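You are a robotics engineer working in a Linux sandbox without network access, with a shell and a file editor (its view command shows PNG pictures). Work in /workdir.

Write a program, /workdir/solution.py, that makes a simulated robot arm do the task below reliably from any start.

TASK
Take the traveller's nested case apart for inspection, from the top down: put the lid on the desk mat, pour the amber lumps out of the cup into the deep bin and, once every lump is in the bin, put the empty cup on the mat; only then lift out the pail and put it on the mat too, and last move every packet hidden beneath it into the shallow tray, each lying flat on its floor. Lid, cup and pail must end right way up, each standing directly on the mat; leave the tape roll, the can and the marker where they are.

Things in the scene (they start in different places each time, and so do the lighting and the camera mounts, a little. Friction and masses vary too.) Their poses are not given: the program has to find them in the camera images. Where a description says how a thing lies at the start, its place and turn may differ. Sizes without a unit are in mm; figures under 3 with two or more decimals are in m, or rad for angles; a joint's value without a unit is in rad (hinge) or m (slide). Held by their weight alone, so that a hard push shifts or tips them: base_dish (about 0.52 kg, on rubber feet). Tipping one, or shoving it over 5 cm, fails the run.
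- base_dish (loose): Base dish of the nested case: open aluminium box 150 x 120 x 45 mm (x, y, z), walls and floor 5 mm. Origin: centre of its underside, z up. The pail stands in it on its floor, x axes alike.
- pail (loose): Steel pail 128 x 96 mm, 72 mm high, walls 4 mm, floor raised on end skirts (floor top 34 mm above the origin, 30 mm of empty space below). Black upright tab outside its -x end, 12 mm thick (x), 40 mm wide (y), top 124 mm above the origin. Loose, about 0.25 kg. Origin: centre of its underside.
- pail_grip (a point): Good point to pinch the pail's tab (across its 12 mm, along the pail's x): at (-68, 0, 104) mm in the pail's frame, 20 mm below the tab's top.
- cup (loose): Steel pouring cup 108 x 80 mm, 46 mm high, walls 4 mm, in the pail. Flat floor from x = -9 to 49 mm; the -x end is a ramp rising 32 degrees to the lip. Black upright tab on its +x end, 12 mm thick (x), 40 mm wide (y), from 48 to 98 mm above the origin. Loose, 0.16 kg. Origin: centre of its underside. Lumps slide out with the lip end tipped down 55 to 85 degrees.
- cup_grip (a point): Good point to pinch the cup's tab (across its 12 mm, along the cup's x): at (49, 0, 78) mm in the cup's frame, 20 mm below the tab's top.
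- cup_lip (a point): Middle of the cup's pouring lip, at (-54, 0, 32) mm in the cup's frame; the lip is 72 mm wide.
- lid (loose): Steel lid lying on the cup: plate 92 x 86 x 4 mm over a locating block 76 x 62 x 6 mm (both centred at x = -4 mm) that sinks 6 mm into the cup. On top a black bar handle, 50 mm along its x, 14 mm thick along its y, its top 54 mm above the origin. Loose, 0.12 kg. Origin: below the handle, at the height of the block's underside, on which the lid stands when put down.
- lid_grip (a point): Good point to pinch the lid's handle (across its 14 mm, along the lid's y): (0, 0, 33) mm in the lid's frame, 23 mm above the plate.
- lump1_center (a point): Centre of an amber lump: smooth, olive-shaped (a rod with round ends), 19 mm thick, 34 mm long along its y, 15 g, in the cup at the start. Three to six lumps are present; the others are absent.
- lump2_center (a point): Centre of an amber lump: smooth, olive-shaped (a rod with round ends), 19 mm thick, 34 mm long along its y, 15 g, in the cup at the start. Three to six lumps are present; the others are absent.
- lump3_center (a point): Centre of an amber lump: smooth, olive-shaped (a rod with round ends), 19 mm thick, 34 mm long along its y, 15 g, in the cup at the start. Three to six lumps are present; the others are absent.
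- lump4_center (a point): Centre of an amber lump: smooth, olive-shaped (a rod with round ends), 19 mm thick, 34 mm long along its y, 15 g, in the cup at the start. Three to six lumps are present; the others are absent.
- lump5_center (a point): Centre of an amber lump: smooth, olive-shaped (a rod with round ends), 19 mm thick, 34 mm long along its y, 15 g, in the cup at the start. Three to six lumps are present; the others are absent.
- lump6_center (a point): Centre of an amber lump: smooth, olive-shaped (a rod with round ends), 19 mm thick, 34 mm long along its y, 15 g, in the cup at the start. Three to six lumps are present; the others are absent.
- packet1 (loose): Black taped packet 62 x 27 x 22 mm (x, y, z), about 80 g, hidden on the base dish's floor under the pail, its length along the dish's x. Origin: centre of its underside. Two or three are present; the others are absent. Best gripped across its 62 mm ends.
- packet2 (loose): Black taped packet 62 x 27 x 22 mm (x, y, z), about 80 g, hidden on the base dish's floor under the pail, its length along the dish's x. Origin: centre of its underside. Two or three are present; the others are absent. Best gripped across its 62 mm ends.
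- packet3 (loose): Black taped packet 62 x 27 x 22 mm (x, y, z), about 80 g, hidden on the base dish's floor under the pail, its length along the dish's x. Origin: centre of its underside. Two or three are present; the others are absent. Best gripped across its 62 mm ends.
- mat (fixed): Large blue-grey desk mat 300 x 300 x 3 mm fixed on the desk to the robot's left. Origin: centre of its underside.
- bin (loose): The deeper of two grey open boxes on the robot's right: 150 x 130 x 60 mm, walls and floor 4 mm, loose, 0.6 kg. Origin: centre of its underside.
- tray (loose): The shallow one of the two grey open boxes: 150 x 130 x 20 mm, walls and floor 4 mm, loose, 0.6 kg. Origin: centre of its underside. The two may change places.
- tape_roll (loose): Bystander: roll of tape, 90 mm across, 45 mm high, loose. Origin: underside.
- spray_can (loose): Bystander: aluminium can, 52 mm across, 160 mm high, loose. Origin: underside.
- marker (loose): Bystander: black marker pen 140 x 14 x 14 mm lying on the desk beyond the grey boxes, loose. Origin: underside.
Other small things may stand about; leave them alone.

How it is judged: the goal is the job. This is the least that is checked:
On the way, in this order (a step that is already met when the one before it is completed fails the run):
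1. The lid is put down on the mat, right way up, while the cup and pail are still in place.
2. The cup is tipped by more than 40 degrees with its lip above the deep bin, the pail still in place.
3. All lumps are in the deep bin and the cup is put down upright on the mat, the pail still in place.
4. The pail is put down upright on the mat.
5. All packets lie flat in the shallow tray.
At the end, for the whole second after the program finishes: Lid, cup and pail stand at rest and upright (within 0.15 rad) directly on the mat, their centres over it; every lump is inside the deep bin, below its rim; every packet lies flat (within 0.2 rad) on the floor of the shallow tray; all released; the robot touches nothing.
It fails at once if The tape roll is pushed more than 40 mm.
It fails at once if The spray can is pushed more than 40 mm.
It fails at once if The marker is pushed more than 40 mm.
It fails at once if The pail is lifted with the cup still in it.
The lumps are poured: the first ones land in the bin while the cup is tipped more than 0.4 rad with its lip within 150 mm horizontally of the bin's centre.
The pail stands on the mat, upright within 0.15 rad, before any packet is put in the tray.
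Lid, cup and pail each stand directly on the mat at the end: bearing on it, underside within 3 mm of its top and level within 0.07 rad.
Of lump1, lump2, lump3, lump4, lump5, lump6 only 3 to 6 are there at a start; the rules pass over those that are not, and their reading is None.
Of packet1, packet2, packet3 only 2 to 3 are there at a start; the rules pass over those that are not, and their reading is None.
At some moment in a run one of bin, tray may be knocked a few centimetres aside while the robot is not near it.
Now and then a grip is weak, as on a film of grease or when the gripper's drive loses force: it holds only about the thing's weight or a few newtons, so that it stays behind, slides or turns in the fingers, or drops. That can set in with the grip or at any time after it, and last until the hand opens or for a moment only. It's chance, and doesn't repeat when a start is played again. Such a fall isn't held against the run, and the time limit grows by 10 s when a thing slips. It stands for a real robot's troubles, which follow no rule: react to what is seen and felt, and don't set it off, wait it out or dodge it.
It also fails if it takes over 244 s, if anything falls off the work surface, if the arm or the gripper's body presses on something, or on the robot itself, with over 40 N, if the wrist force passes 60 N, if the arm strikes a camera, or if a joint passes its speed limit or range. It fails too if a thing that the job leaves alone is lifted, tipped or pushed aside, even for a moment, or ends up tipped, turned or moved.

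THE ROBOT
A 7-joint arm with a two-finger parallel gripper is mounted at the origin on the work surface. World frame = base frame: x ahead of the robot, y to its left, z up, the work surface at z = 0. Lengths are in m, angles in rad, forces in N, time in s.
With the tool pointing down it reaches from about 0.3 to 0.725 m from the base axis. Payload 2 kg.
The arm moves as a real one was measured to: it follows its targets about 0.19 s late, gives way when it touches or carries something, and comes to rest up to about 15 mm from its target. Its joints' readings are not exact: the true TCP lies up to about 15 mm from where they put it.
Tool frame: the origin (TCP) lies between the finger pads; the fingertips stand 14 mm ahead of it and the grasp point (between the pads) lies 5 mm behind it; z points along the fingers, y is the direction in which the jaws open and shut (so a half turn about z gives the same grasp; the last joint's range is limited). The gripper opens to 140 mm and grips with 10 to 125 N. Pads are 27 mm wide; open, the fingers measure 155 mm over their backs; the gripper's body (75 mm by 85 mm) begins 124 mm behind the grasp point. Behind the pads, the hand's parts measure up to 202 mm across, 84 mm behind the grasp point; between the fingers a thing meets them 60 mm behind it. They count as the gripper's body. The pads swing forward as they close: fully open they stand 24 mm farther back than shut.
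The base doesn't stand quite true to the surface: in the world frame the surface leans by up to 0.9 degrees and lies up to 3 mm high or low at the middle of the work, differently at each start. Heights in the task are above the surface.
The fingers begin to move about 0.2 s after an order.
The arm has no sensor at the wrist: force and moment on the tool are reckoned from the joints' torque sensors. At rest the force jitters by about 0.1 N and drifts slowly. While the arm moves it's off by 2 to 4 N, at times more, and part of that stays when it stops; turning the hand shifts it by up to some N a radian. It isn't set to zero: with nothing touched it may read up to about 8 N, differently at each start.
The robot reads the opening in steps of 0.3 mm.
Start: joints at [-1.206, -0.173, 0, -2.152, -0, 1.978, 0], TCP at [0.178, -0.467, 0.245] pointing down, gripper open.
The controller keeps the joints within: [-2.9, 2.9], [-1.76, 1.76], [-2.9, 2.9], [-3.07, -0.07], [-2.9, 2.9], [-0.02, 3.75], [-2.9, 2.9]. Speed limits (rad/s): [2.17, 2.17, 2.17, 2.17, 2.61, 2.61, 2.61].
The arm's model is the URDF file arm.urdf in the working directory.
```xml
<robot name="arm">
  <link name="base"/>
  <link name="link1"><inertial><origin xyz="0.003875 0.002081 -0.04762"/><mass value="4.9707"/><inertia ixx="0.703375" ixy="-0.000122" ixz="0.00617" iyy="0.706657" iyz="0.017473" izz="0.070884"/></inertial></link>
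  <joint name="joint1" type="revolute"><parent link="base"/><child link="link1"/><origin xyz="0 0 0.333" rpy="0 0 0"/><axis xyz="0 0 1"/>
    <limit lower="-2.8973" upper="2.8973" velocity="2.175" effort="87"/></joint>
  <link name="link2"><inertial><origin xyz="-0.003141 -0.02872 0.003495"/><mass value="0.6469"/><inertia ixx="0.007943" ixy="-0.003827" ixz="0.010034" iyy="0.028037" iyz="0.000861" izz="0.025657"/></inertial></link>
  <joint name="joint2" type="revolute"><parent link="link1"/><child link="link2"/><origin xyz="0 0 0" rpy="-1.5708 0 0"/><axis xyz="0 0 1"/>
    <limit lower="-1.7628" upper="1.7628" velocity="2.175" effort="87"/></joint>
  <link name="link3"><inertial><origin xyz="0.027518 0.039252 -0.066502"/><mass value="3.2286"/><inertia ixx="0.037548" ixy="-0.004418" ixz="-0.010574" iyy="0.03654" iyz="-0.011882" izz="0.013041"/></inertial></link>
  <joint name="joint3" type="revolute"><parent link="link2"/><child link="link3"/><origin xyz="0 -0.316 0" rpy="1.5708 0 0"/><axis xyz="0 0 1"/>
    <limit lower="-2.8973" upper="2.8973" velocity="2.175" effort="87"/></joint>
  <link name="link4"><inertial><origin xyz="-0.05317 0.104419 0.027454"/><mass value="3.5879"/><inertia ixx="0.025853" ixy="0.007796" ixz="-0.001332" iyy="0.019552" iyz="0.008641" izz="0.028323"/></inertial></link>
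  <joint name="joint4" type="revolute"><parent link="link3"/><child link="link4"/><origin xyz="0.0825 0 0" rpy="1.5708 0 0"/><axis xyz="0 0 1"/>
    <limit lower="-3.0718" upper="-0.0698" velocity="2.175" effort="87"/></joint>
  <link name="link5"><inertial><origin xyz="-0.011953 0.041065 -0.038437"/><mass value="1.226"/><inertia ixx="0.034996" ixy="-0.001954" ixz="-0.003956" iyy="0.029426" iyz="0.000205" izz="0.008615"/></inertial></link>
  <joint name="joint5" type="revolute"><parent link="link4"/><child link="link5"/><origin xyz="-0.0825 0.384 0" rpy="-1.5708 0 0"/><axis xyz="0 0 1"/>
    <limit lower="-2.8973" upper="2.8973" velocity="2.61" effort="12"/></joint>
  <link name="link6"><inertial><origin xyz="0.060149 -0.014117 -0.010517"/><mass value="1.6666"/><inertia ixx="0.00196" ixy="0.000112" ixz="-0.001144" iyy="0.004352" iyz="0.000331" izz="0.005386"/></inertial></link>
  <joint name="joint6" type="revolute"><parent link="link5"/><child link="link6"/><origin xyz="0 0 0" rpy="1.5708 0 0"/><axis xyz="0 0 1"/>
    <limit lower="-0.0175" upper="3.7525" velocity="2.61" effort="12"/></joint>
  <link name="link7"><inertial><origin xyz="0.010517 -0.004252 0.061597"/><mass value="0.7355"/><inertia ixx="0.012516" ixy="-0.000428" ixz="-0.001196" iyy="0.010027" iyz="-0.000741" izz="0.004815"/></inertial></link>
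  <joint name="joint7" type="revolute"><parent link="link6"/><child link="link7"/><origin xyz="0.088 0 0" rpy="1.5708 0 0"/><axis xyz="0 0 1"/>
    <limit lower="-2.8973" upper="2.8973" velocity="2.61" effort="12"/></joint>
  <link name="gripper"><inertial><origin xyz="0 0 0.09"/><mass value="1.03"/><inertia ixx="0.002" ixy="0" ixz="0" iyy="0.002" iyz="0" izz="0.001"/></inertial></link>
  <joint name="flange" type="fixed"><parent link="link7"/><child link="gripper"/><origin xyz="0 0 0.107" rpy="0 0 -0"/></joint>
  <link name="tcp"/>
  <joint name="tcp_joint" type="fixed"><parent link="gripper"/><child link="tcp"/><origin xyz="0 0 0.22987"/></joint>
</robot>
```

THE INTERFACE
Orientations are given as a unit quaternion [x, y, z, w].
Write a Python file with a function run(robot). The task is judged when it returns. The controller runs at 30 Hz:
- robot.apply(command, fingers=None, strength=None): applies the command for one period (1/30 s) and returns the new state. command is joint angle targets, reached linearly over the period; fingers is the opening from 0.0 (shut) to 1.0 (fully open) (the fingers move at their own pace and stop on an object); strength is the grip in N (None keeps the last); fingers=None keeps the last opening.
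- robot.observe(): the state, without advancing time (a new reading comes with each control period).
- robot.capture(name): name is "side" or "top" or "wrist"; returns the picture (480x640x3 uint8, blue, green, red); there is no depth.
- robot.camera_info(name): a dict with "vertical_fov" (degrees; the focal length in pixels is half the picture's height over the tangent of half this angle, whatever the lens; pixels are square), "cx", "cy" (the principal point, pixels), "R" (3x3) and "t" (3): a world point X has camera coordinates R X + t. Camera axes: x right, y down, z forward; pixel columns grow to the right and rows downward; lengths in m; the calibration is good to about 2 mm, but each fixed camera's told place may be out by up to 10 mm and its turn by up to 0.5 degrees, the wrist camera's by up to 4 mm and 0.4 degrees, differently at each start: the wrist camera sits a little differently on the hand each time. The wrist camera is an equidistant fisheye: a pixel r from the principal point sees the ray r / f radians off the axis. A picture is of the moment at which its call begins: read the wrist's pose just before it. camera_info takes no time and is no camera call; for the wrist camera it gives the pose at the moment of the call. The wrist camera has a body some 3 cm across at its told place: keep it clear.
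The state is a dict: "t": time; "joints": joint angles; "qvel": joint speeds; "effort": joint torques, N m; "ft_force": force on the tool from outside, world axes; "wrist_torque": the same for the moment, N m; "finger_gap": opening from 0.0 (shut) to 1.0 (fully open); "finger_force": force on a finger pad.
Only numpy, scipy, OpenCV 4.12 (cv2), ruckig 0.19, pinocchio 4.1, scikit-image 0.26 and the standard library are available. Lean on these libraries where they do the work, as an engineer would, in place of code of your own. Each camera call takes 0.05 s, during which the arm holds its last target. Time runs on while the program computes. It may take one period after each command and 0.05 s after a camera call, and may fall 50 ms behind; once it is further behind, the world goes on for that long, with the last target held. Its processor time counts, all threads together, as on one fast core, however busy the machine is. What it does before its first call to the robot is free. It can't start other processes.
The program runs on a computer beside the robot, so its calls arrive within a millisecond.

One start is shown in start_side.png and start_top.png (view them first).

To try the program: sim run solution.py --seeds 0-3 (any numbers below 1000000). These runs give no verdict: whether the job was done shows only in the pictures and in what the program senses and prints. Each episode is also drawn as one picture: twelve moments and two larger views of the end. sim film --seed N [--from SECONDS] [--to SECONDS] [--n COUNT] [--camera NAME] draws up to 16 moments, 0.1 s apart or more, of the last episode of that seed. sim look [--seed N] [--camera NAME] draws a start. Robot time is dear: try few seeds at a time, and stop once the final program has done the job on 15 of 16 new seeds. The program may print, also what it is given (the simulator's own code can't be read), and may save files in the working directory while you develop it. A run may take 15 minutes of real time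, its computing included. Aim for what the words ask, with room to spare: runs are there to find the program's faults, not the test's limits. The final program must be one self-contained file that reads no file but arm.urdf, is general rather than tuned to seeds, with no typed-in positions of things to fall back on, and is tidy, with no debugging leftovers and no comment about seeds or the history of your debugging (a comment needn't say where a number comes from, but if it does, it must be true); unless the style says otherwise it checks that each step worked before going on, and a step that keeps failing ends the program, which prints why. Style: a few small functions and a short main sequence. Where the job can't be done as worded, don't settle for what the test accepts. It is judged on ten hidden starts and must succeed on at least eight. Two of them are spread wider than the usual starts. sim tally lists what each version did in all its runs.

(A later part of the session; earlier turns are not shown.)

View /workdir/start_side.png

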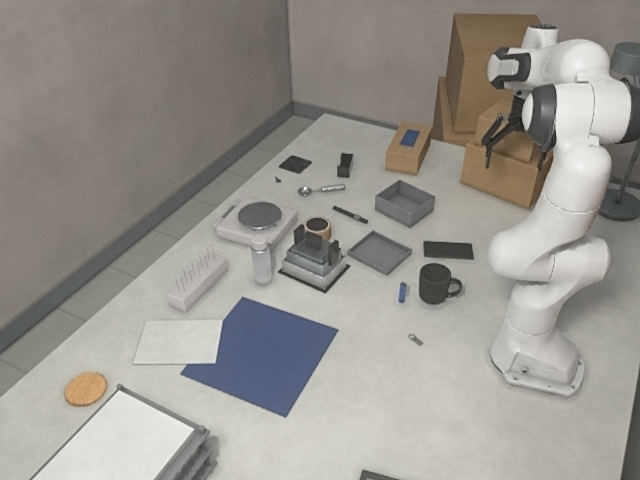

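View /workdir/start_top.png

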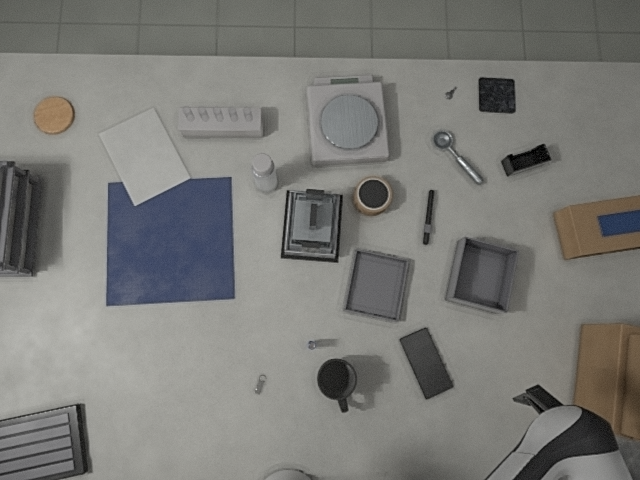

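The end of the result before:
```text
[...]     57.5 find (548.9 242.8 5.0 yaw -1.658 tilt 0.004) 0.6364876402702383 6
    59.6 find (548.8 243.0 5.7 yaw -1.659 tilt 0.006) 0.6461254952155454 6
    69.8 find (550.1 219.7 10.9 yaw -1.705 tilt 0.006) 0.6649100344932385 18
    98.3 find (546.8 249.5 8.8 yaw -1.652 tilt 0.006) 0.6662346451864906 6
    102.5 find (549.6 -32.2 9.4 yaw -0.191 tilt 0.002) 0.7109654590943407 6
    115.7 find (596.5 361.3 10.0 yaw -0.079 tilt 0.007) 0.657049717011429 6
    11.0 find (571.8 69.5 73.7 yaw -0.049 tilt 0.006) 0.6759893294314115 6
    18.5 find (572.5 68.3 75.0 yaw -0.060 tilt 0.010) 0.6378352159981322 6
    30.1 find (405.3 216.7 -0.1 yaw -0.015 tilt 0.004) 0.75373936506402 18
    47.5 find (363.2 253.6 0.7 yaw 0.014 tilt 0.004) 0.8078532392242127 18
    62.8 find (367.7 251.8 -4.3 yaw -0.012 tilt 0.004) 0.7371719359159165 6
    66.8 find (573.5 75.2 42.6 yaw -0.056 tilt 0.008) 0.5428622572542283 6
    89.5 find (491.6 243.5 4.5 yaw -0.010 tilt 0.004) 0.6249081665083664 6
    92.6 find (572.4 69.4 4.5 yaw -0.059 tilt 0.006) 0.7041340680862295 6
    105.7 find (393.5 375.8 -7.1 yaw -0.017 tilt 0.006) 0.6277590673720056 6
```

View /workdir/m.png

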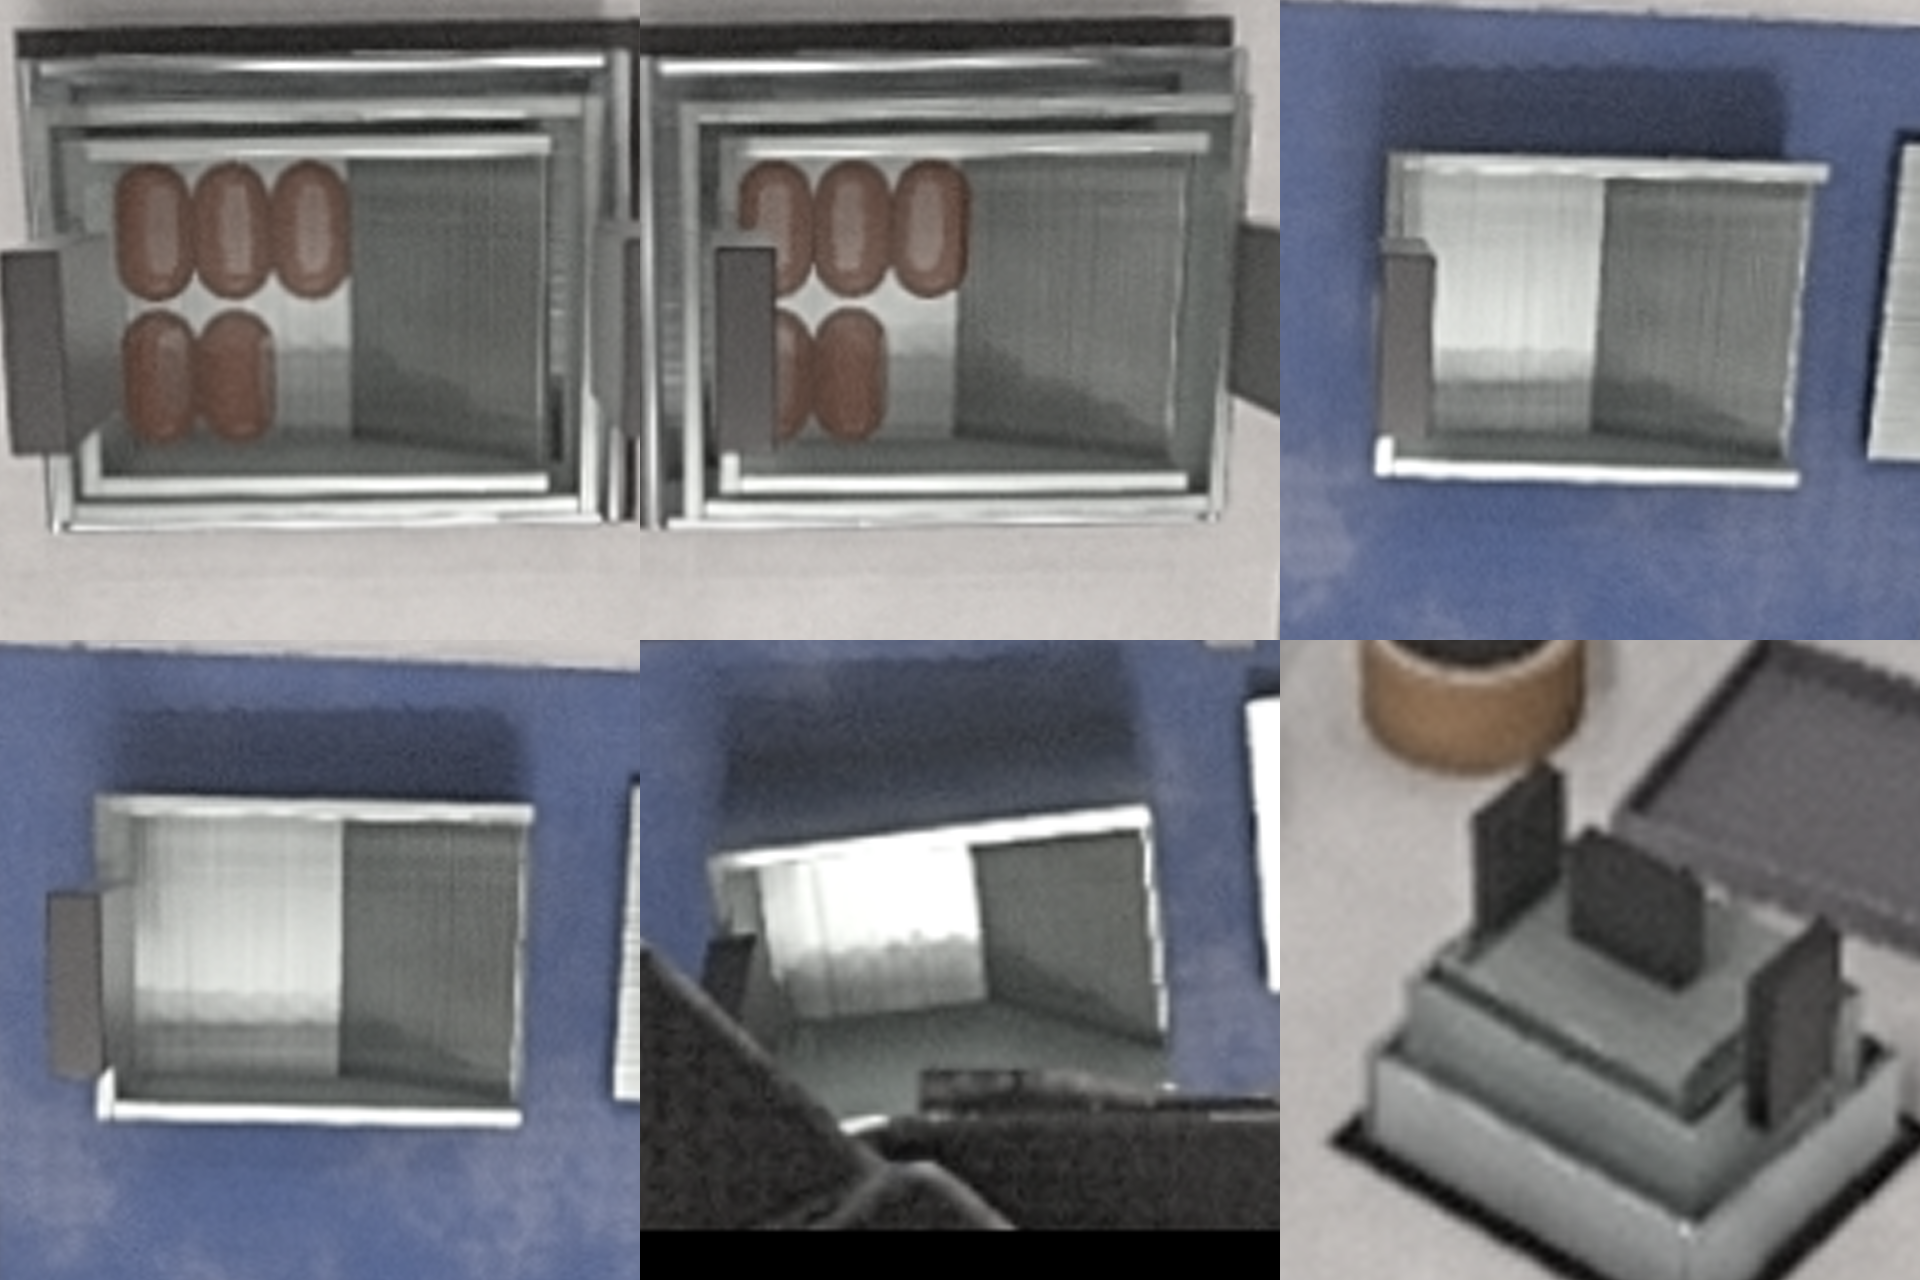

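```bash
cd /workdir && cat > t18.py <<'E'
exec(open('ld.py').read())
L,V=views_of('r2211348',np.array([-0.0003,0.0019,0.0018]))
ims=[]
vs=V[17:19]
for z in (.003,.011):
    T,s=locate(CUP,[pose(.588,.233,z,-.03)],vs,slack=ON_FLOOR);print(show(T),s)
    ims+=[draw(v,[(CUP,T)],size=800) for v in vs]
sheet(ims,2)
E
python3 t18.py; grep -n "LOG\|case\|find" oB.txt
```

View /workdir/m.png

```text
(588.3 233.5 3.1 yaw -0.031 tilt 0.000) 0.5059644449822698
(588.3 233.0 11.0 yaw -0.031 tilt 0.001) 0.5388786424783196
4:    7.2 case (611.1 12.8 -0.0 yaw 0.084 tilt 0.001) (627.9 -8.6 0.2 yaw 0.059 tilt 0.025) 0.5672946448139086 [-0.002   0.0003  0.0006]
6:    10.9 find (624.3 -8.0 76.0 yaw 0.063 tilt 0.009) 0.6425656758145195 6
10:    23.1 find (541.2 173.9 -0.6 yaw 0.017 tilt 0.005) 0.6644019420021315 6
11:    27.1 find (625.9 -1.8 48.3 yaw 0.061 tilt 0.003) 0.44225890904296905 6
17:    49.1 find (659.9 175.8 7.3 yaw 0.031 tilt 0.003) 0.5844249549293046 6
18:    52.3 find (627.3 -8.1 9.4 yaw 0.060 tilt 0.006) 0.6662346720144177 6
22:    64.9 find (568.1 296.3 4.8 yaw 0.022 tilt 0.002) 0.6075800734051809 6
50:    LOG d/r2248104 end 105.575 wall 345
54:    7.2 case (656.4 30.3 -0.0 yaw -0.349 tilt 0.001) (671.6 11.7 1.0 yaw -0.358 tilt 0.019) 0.5951540359434657 [-0.0001 -0.0043  0.0022]
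56:    10.8 find (667.7 12.8 75.1 yaw -0.363 tilt 0.001) 0.720182089502274 6
60:    23.1 find (440.3 150.2 -0.7 yaw 0.235 tilt 0.005) 0.7192724094987887 6
61:    26.6 find (669.1 8.0 41.4 yaw -0.317 tilt 0.003) 0.4793960966256979 6
67:    48.7 find (566.7 163.6 7.7 yaw 0.140 tilt 0.004) 0.6848581825669193 6
68:    51.9 find (670.2 11.2 8.7 yaw -0.297 tilt 0.006) 0.6737347990150762 6
72:    64.7 find (451.0 271.8 7.5 yaw 0.144 tilt 0.003) 0.6426641494055962 6
113:    LOG d/r2256885 end 128.4917 wall 433
```

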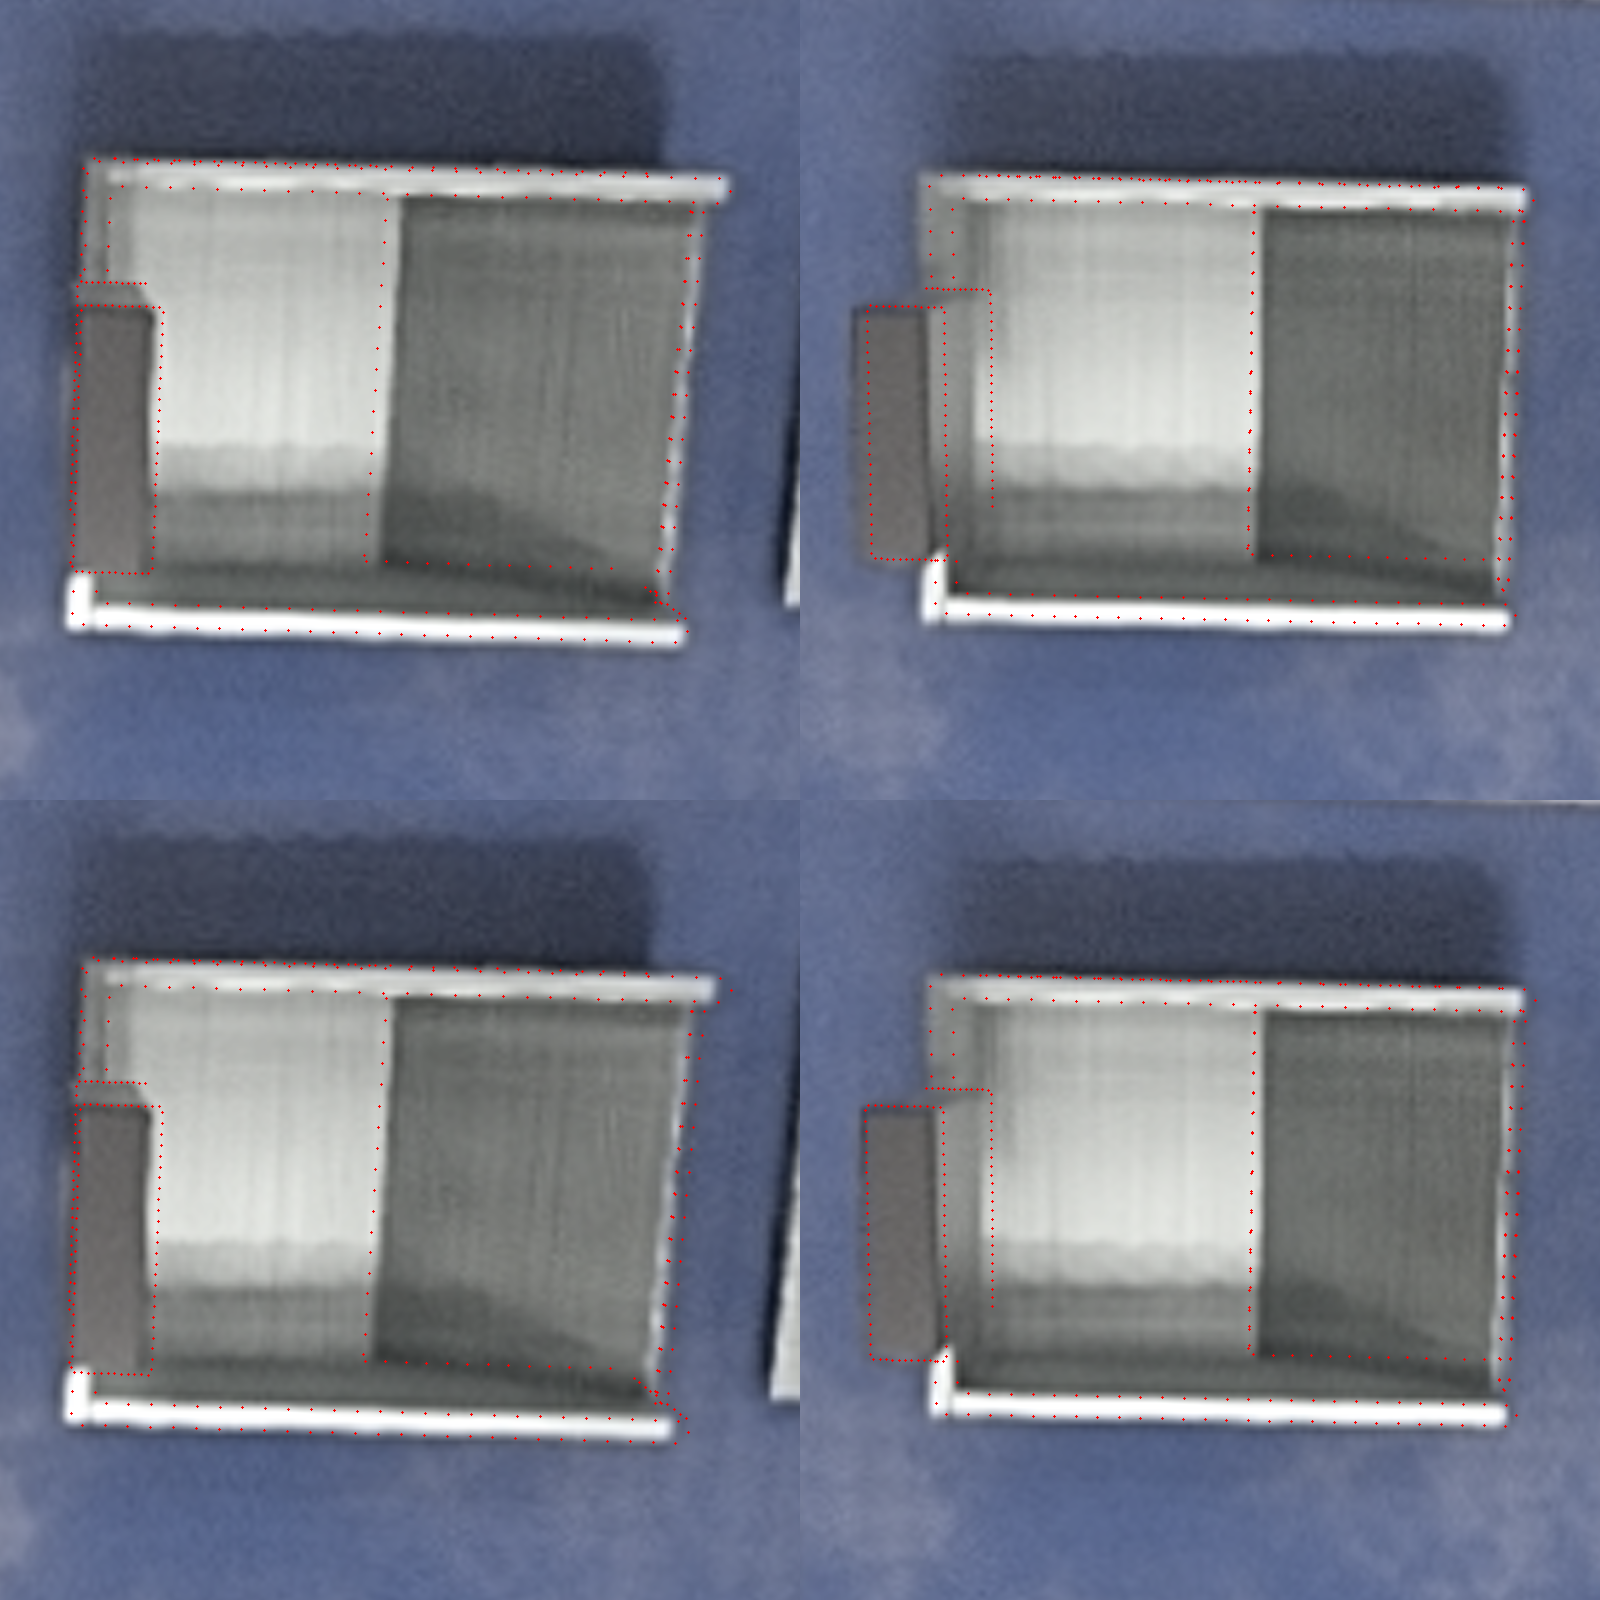

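```bash
cd /workdir && cat > t19.py <<'E'
exec(open('ld.py').read())
import re
runs=[]
for f in ('o.txt','oA.txt','oB.txt'):
    for blk in open(f).read().split('\nseed ')[0:]:
        m=re.search(r'LOG d/(\w+)',blk)
        if not m: continue
        c=re.search(r'case \(.*?\) \((\S+) (\S+) (\S+) yaw (\S+).*?\[(.*?)\]',blk)
        case=pose(*[float(x)/1000 for x in c.groups()[:3]],float(c[4]));mount=np.array(c[5].split(),float)
        F=[(float(a[0]),pose(*[float(x)/1000 for x in a[1:4]],float(a[4]))) for a in re.findall(r'(\S+) find \((\S+) (\S+) (\S+) yaw (\S+)',blk)]
        nest=[x for x in F if .03<x[1][2,3]<.065 and apart(x[1],case)<.02]
        mat=[x for x in F if x[0]>nest[0][0] and x[1][2,3]<.02][0]
        L=pickle.load(open('d/%s.pkl'%m[1],'rb'));tt=np.array([s[3]['t'] for s in L['shots']])
        def pair(t):
            k=abs(tt-t).argmin();V=[]
            for n,im,i,st in L['shots'][k-1:k+1]:
                H=forward(st['joints']);i=dict(i);i['t']=i['t']-i['R']@H[:3,:3]@mount;V.append((im,i,hand_outlines(st['finger_gap']*.14)))
            return V
        runs.append((m[1],case,[pair(n[0]) for n in nest],pair(mat[0]),mat[1],F[1][1]))
pickle.dump(runs,open('d/cups.pkl','wb'));print(len(runs))
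E
python3 t19.py; cat > t20.py <<'E'
exec(open('ld.py').read())
runs=pickle.load(open('d/cups.pkl','rb'))
R=[(t,c,[[View(*v) for v in p] for p in n],[View(*v) for v in m],T,l) for t,c,n,m,T,l in runs]
def cup(cr=-3,tab=43,lip=-54,end=50,top=98,e2=54): return Shape([(cr,e2,-40,40,0,4),(end,e2,-40,40,0,46),(-54,e2,-40,-36,0,46),(-54,e2,36,40,0,46),(lip,lip+2,-36,36,31,32)],[(tab,tab+12,-20,20,48,top)])
for kw in [{},dict(cr=-5.5),dict(cr=-5.5,tab=44),dict(cr=-5.5,tab=45),dict(cr=-7,tab=44),dict(cr=-5.5,tab=44,lip=-55),dict(cr=-5.5,tab=44,top=100),dict(cr=-5.5,tab=44,top=102),dict(cr=-5.5,tab=44,end=49)]:
    C=cup(**kw);o=[]
    for t,c,n,m,T,l in R:
        X,s=locate(C,[at_height(T,c[2,3]+.003)],m,reach=.012,rise=.008,tries=6)
        sc=[(DISH,c),(PAIL,c@pose(z=.005))];G=c@pose(z=.039)
        Y,s2=locate(C,[G],n[0],sc,reach=.012,rise=.008,tries=6)
        Z,s3=locate(C,[G],n[0],sc,reach=.012,tries=6,slack=ON_FLOOR)
        o.append([1000*(X[2,3]-c[2,3])-3,s,1000*(Y[2,3]-G[2,3]),s2,s3,1000*apart(Z,G),abs(yaw_of(Z)-yaw_of(G))])
    print(kw,np.mean(o,0).round(3),np.min(o,0)[[1,3,4]].round(2))
E
python3 t20.py
```

```text
8
{} [5.526 0.613 6.262 0.628 0.518 3.299 0.004] [0.53 0.5  0.45]
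{'cr': -5.5} [4.352 0.633 6.068 0.644 0.53  2.377 0.005] [0.53 0.5  0.43]
{'cr': -5.5, 'tab': 44} [4.729 0.634 5.656 0.654 0.558 3.025 0.004] [0.55 0.53 0.44]
{'cr': -5.5, 'tab': 45} [3.367 0.605 4.776 0.646 0.574 3.271 0.015] [0.52 0.54 0.46]
{'cr': -7, 'tab': 44} [4.593 0.629 5.639 0.646 0.565 2.291 0.004] [0.55 0.53 0.49]
{'cr': -5.5, 'tab': 44, 'lip': -55} [5.2   0.631 4.61  0.654 0.569 3.48  0.004] [0.53 0.54 0.45]
{'cr': -5.5, 'tab': 44, 'top': 100} [3.121 0.635 4.455 0.65  0.576 2.612 0.005] [0.57 0.54 0.49]
{'cr': -5.5, 'tab': 44, 'top': 102} [2.254 0.628 4.108 0.636 0.581 2.716 0.006] [0.57 0.53 0.52]
{'cr': -5.5, 'tab': 44, 'end': 49} [5.11  0.632 5.414 0.65  0.555 3.511 0.004] [0.55 0.53 0.44]
```

```bash
cd /workdir && cat > t21.py <<'E'
exec(open('ld.py').read())
L,V=views_of('r2211348',np.array([-0.0003,0.0019,0.0018]))
ims=[]
def rep(v):
    h,s,val=cv2.split(v.colours);h=wrap(h,360)
    for p in blobs((abs(h-20)<25)&(s>.22)&(v.clear>0)):
        if len(p)>8:
            u,w=p.T;c=v.on_plane(p,.01).mean(0);print(p.mean(0).round(),len(p),'area %.0f'%(1e6*len(p)*((v.R@c+v.t)[2]/v.f)**2),'hue %.1f sat %.2f val %.2f'%(np.median(h[w,u]),np.median(s[w,u]),np.median(val[w,u])),c)
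for k in (14,15,16):
    print(k);rep(V[k]);im=V[k].image.copy();ims.append(cv2.resize(im,(760,570)));im[amber(V[k])>0]=(0,255,0);ims.append(cv2.resize(im,(760,570)))
sheet(ims,2)
E
python3 t21.py
```

View /workdir/m.png

```text
14
[ 95. 228.] 76154 area 82987 hue 29.2 sat 0.36 val 0.90 [ 0.2046 -0.8243  0.01  ]
[697. 270.] 200 area 208 hue 14.5 sat 0.26 val 0.60 [ 0.4994 -0.2757  0.01  ]
[546. 296.] 66 area 72 hue 13.5 sat 0.28 val 0.58 [ 0.4616 -0.4235  0.01  ]
15
16
[612. 390.] 5801 area 30891 hue 29.2 sat 0.36 val 0.75 [ 0.2501 -0.7176  0.01  ]
[598. 230.] 2805 area 16657 hue 28.4 sat 0.33 val 0.83 [ 0.6252 -0.725   0.01  ]
[ 67. 126.] 1080 area 7046 hue 30.3 sat 0.36 val 1.19 [0.9135 0.5948 0.01  ]
[358. 200.] 112 area 685 hue 28.1 sat 0.26 val 0.61 [ 0.7089 -0.1416  0.01  ]
[459. 265.] 35 area 204 hue 14.4 sat 0.24 val 0.49 [ 0.5453 -0.3806  0.01  ]
[472. 283.] 21 area 121 hue 11.2 sat 0.24 val 0.52 [ 0.5009 -0.4094  0.01  ]
[474. 296.] 11 area 63 hue 12.0 sat 0.23 val 0.48 [ 0.4684 -0.4137  0.01  ]
[405. 282.] 9 area 52 hue 14.3 sat 0.22 val 0.57 [ 0.5049 -0.2501  0.01  ]
```

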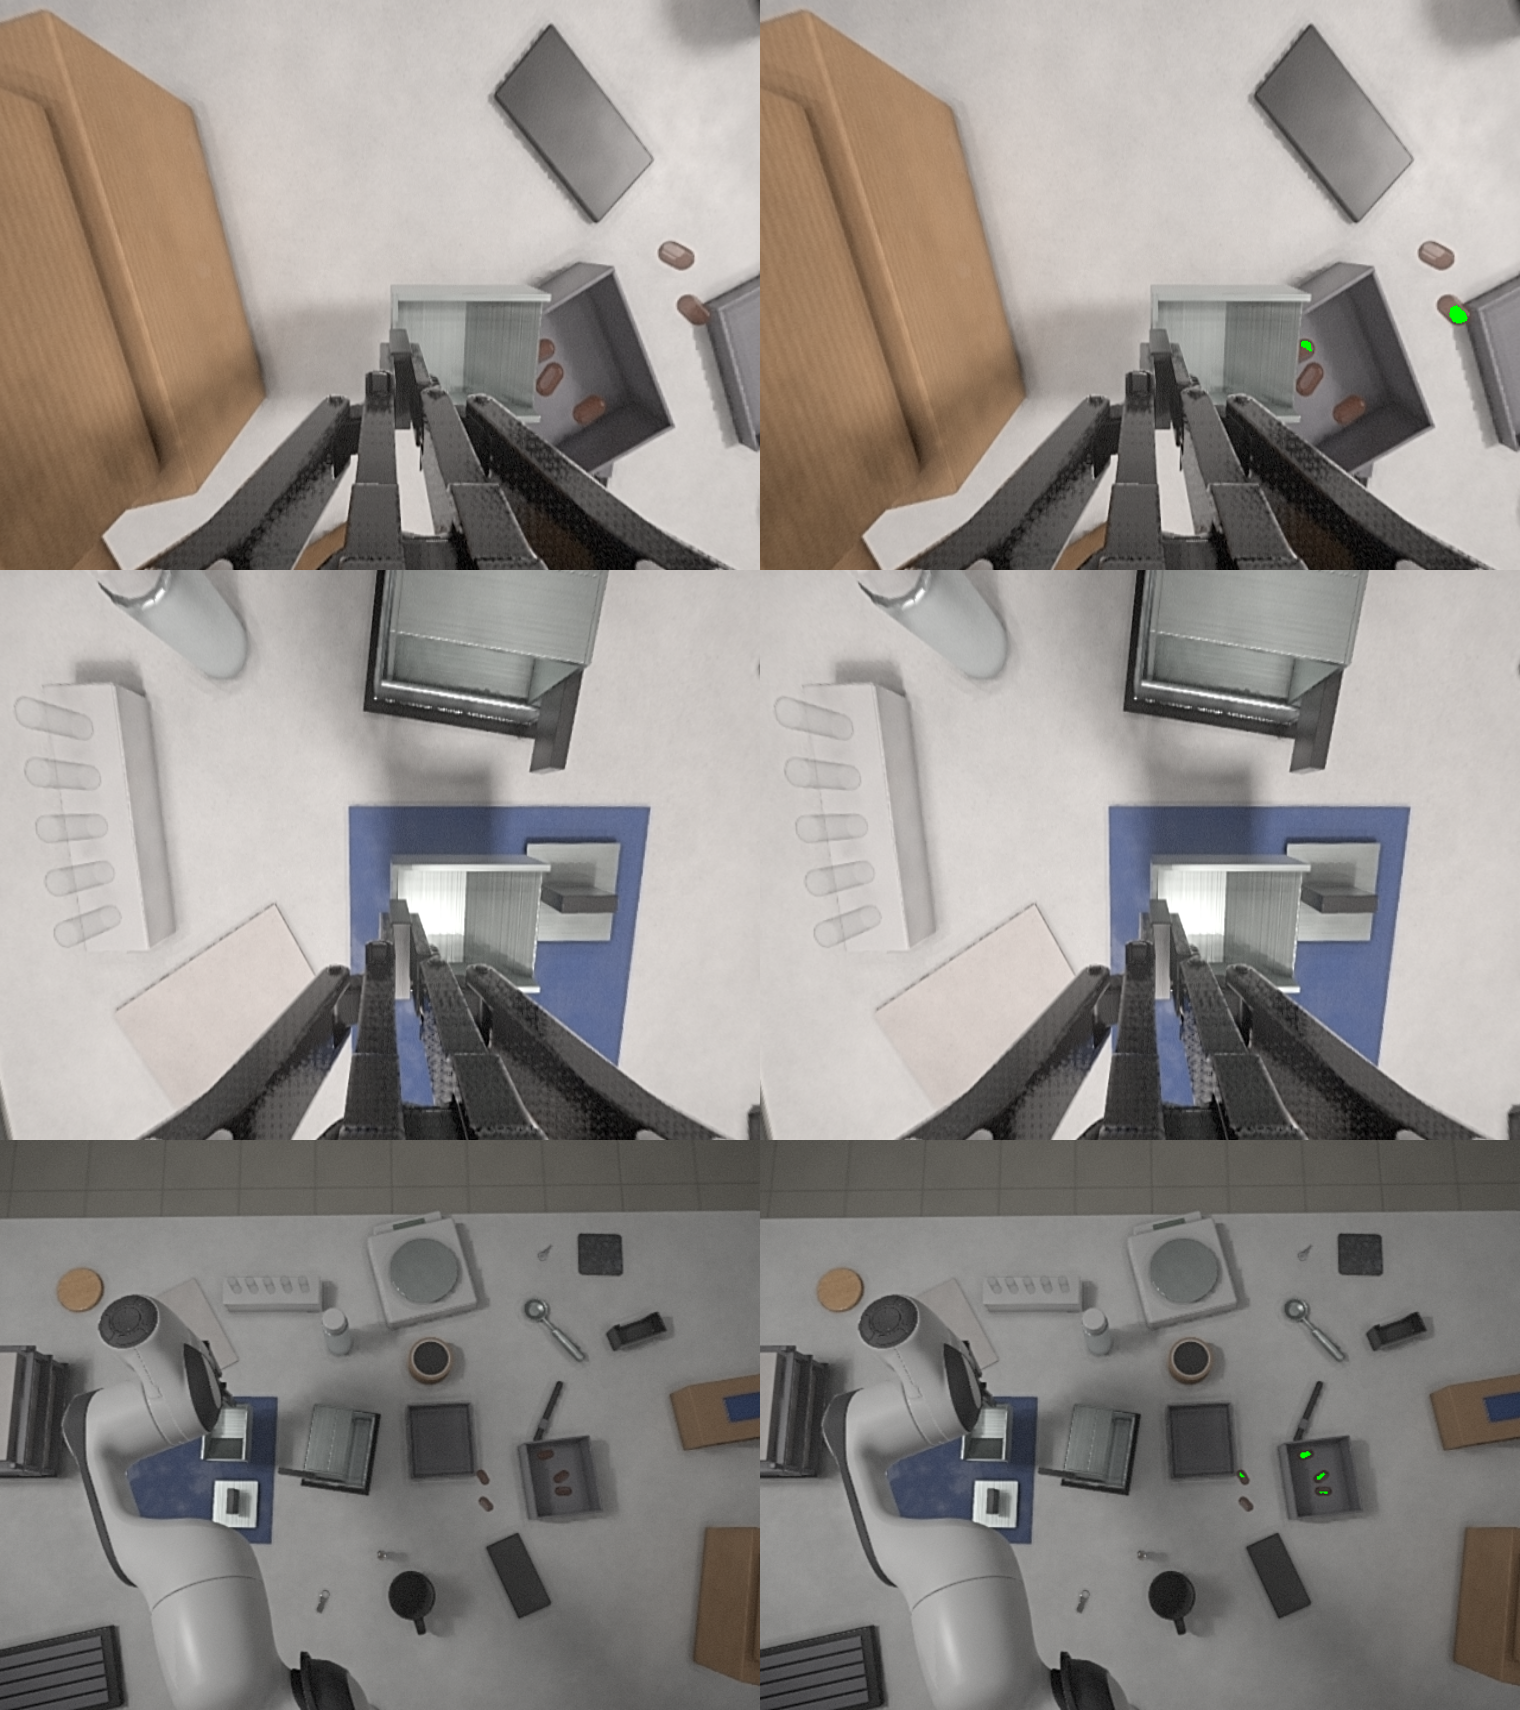

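```bash
cd /workdir && cat > t22.py <<'E'
exec(open('ld.py').read())
runs=pickle.load(open('d/cups.pkl','rb'))
def mk(S):
    def amber(view):
        hue, saturation, _ = cv2.split(view.colours)
        hue, mask = wrap(hue, 360), np.zeros(view.grey.shape, np.uint8)
        for u, v in (patch.T for patch in blobs((abs(hue - 20) < 25) & (saturation > S) & (view.clear > 0))):
            mask[v, u] = np.median(hue[v, u]) < 21
        return mask
    return amber
ims=[]
for t,c,n,m,T,l in runs:
    L,V=views_of(t,np.zeros(3));k=[i for i,s in enumerate(L['shots']) if s[0]=='top'][1]
    print(t)
    for S in (.1,.13,.16):
        amber=mk(S);o=[]
        for v in (V[0],V[k-1],V[k]):
            a=[]
            for p in blobs(amber(v)):
                cc=v.on_plane(p,.01).mean(0);ar=1e6*len(p)*((v.R@cc+v.t)[2]/v.f)**2
                if ar>100 and .25<np.linalg.norm(cc)<.8:a.append((int(ar),int(np.median(wrap(v.colours[p[:,1],p[:,0],0],360)))))
            o.append(a)
        ins=lambda v,X:int(v.lookup(amber(v),transform(X,grid(span(.044,.002),span(.032,.002),[.018]))).sum())
        print(' ',S,o,'full',ins(View(*n[0][0]),c@pose(z=.039)),'empty',[ins(View(*x),T) for x in m])
    amber=mk(.13);im=V[k].image.copy();im[amber(V[k])>0]=(0,255,0);ims.append(im)
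sheet(ims,3)
amber=mk(.13)
for f in sorted(glob.glob('d/start*.pkl')):
    D=pickle.load(open(f,'rb'))
    try:v=View(*D['top'])
    except Exception as e: print(type(D),e);break
    print(f,[T[:2,3] for T in stray_lumps(v,0,[])])
E
python3 t22.py
```

View /workdir/m.png

```text
r2151410
  0.1 [[], [], [(1020, 9), (770, 12), (527, 11), (500, 9)]] full 637 empty [0, 0]
  0.13 [[], [], [(918, 9), (724, 12), (492, 11), (442, 10)]] full 636 empty [0, 0]
  0.16 [[], [], [(833, 9), (672, 12), (439, 11), (385, 10)]] full 628 empty [0, 0]
r2149799
  0.1 [[], [], [(1442, 14), (1434, 14), (646, 13), (613, 13)]] full 784 empty [0, 0]
  0.13 [[], [], [(1334, 14), (1337, 14), (599, 13), (572, 13)]] full 768 empty [0, 0]
  0.16 [[], [], [(1211, 14), (1203, 14), (535, 13), (508, 14)]] full 734 empty [0, 0]
r2156566
  0.1 [[], [(3494, 14)], [(934, 9), (518, 8)]] full 700 empty [825, 812]
  0.13 [[], [(3374, 14)], [(782, 9), (418, 8)]] full 668 empty [807, 783]
  0.16 [[], [(1742, 15), (1521, 13)], [(519, 10), (271, 9)]] full 619 empty [794, 762]
r2150713
  0.1 [[], [], [(1232, 12), (619, 14)]] full 397 empty [0, 0]
  0.13 [[], [], [(1088, 13), (567, 14)]] full 379 empty [0, 0]
  0.16 [[], [], [(991, 13), (532, 14)]] full 364 empty [0, 0]
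r2205353
  0.1 [[], [], [(879, 17), (570, 16), (562, 18), (507, 19), (538, 15), (488, 19)]] full 797 empty [0, 0]
  0.13 [[], [], [(807, 17), (505, 18), (507, 16), (459, 19), (445, 18), (467, 15)]] full 774 empty [0, 0]
  0.16 [[], [], [(723, 17), (466, 16), (420, 18), (394, 19), (426, 15), (385, 18)]] full 759 empty [0, 0]
r2211348
  0.1 [[], [], [(530, 11), (465, 10), (437, 15), (421, 10), (380, 16)]] full 580 empty [0, 0]
  0.13 [[], [], [(460, 12), (396, 10), (376, 10), (351, 15), (266, 16)]] full 567 empty [0, 0]
  0.16 [[], [], [(384, 12), (310, 11), (270, 15), (262, 11), (141, 16)]] full 512 empty [0, 0]
r2248104
  0.1 [[], [], [(1450, 16), (849, 15), (850, 15), (551, 13), (408, 13)]] full 782 empty [0, 0]
  0.13 [[], [], [(1335, 16), (774, 16), (758, 15), (461, 13), (352, 13)]] full 761 empty [0, 0]
  0.16 [[], [], [(1231, 16), (711, 16), (712, 15), (433, 14), (279, 13)]] full 736 empty [0, 0]
r2256885
  0.1 [[], [], [(810, 15), (446, 14), (444, 16), (316, 15), (271, 15)]] full 782 empty [0, 0]
  0.13 [[], [], [(595, 15), (297, 16), (295, 14), (209, 16), (121, 16)]] full 714 empty [0, 0]
  0.16 [[], [], [(168, 15), (153, 15), (128, 17), (124, 15)]] full 633 empty [0, 0]
d/start_1799216307030414990.pkl []
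d/start_1799216307619961579.pkl []
d/start_1799216805373315668.pkl []
d/start_1799216806471796783.pkl []
d/start_1799216806919362037.pkl []
d/start_1799216807195412250.pkl []
d/start_1799216818207650421.pkl []
d/start_1799216820171651918.pkl []
d/start_1799216820212234183.pkl []
d/start_1799216820751141107.pkl []
d/start_1799216829852218519.pkl []
d/start_1799216831611130855.pkl []
d/start_1799216832497440734.pkl []
d/start_1799216834296144516.pkl []
d/start_1799216842004694883.pkl []
d/start_1799216845006669562.pkl []
d/start_1799216845154936102.pkl []
d/start_1799216847367563037.pkl []
```

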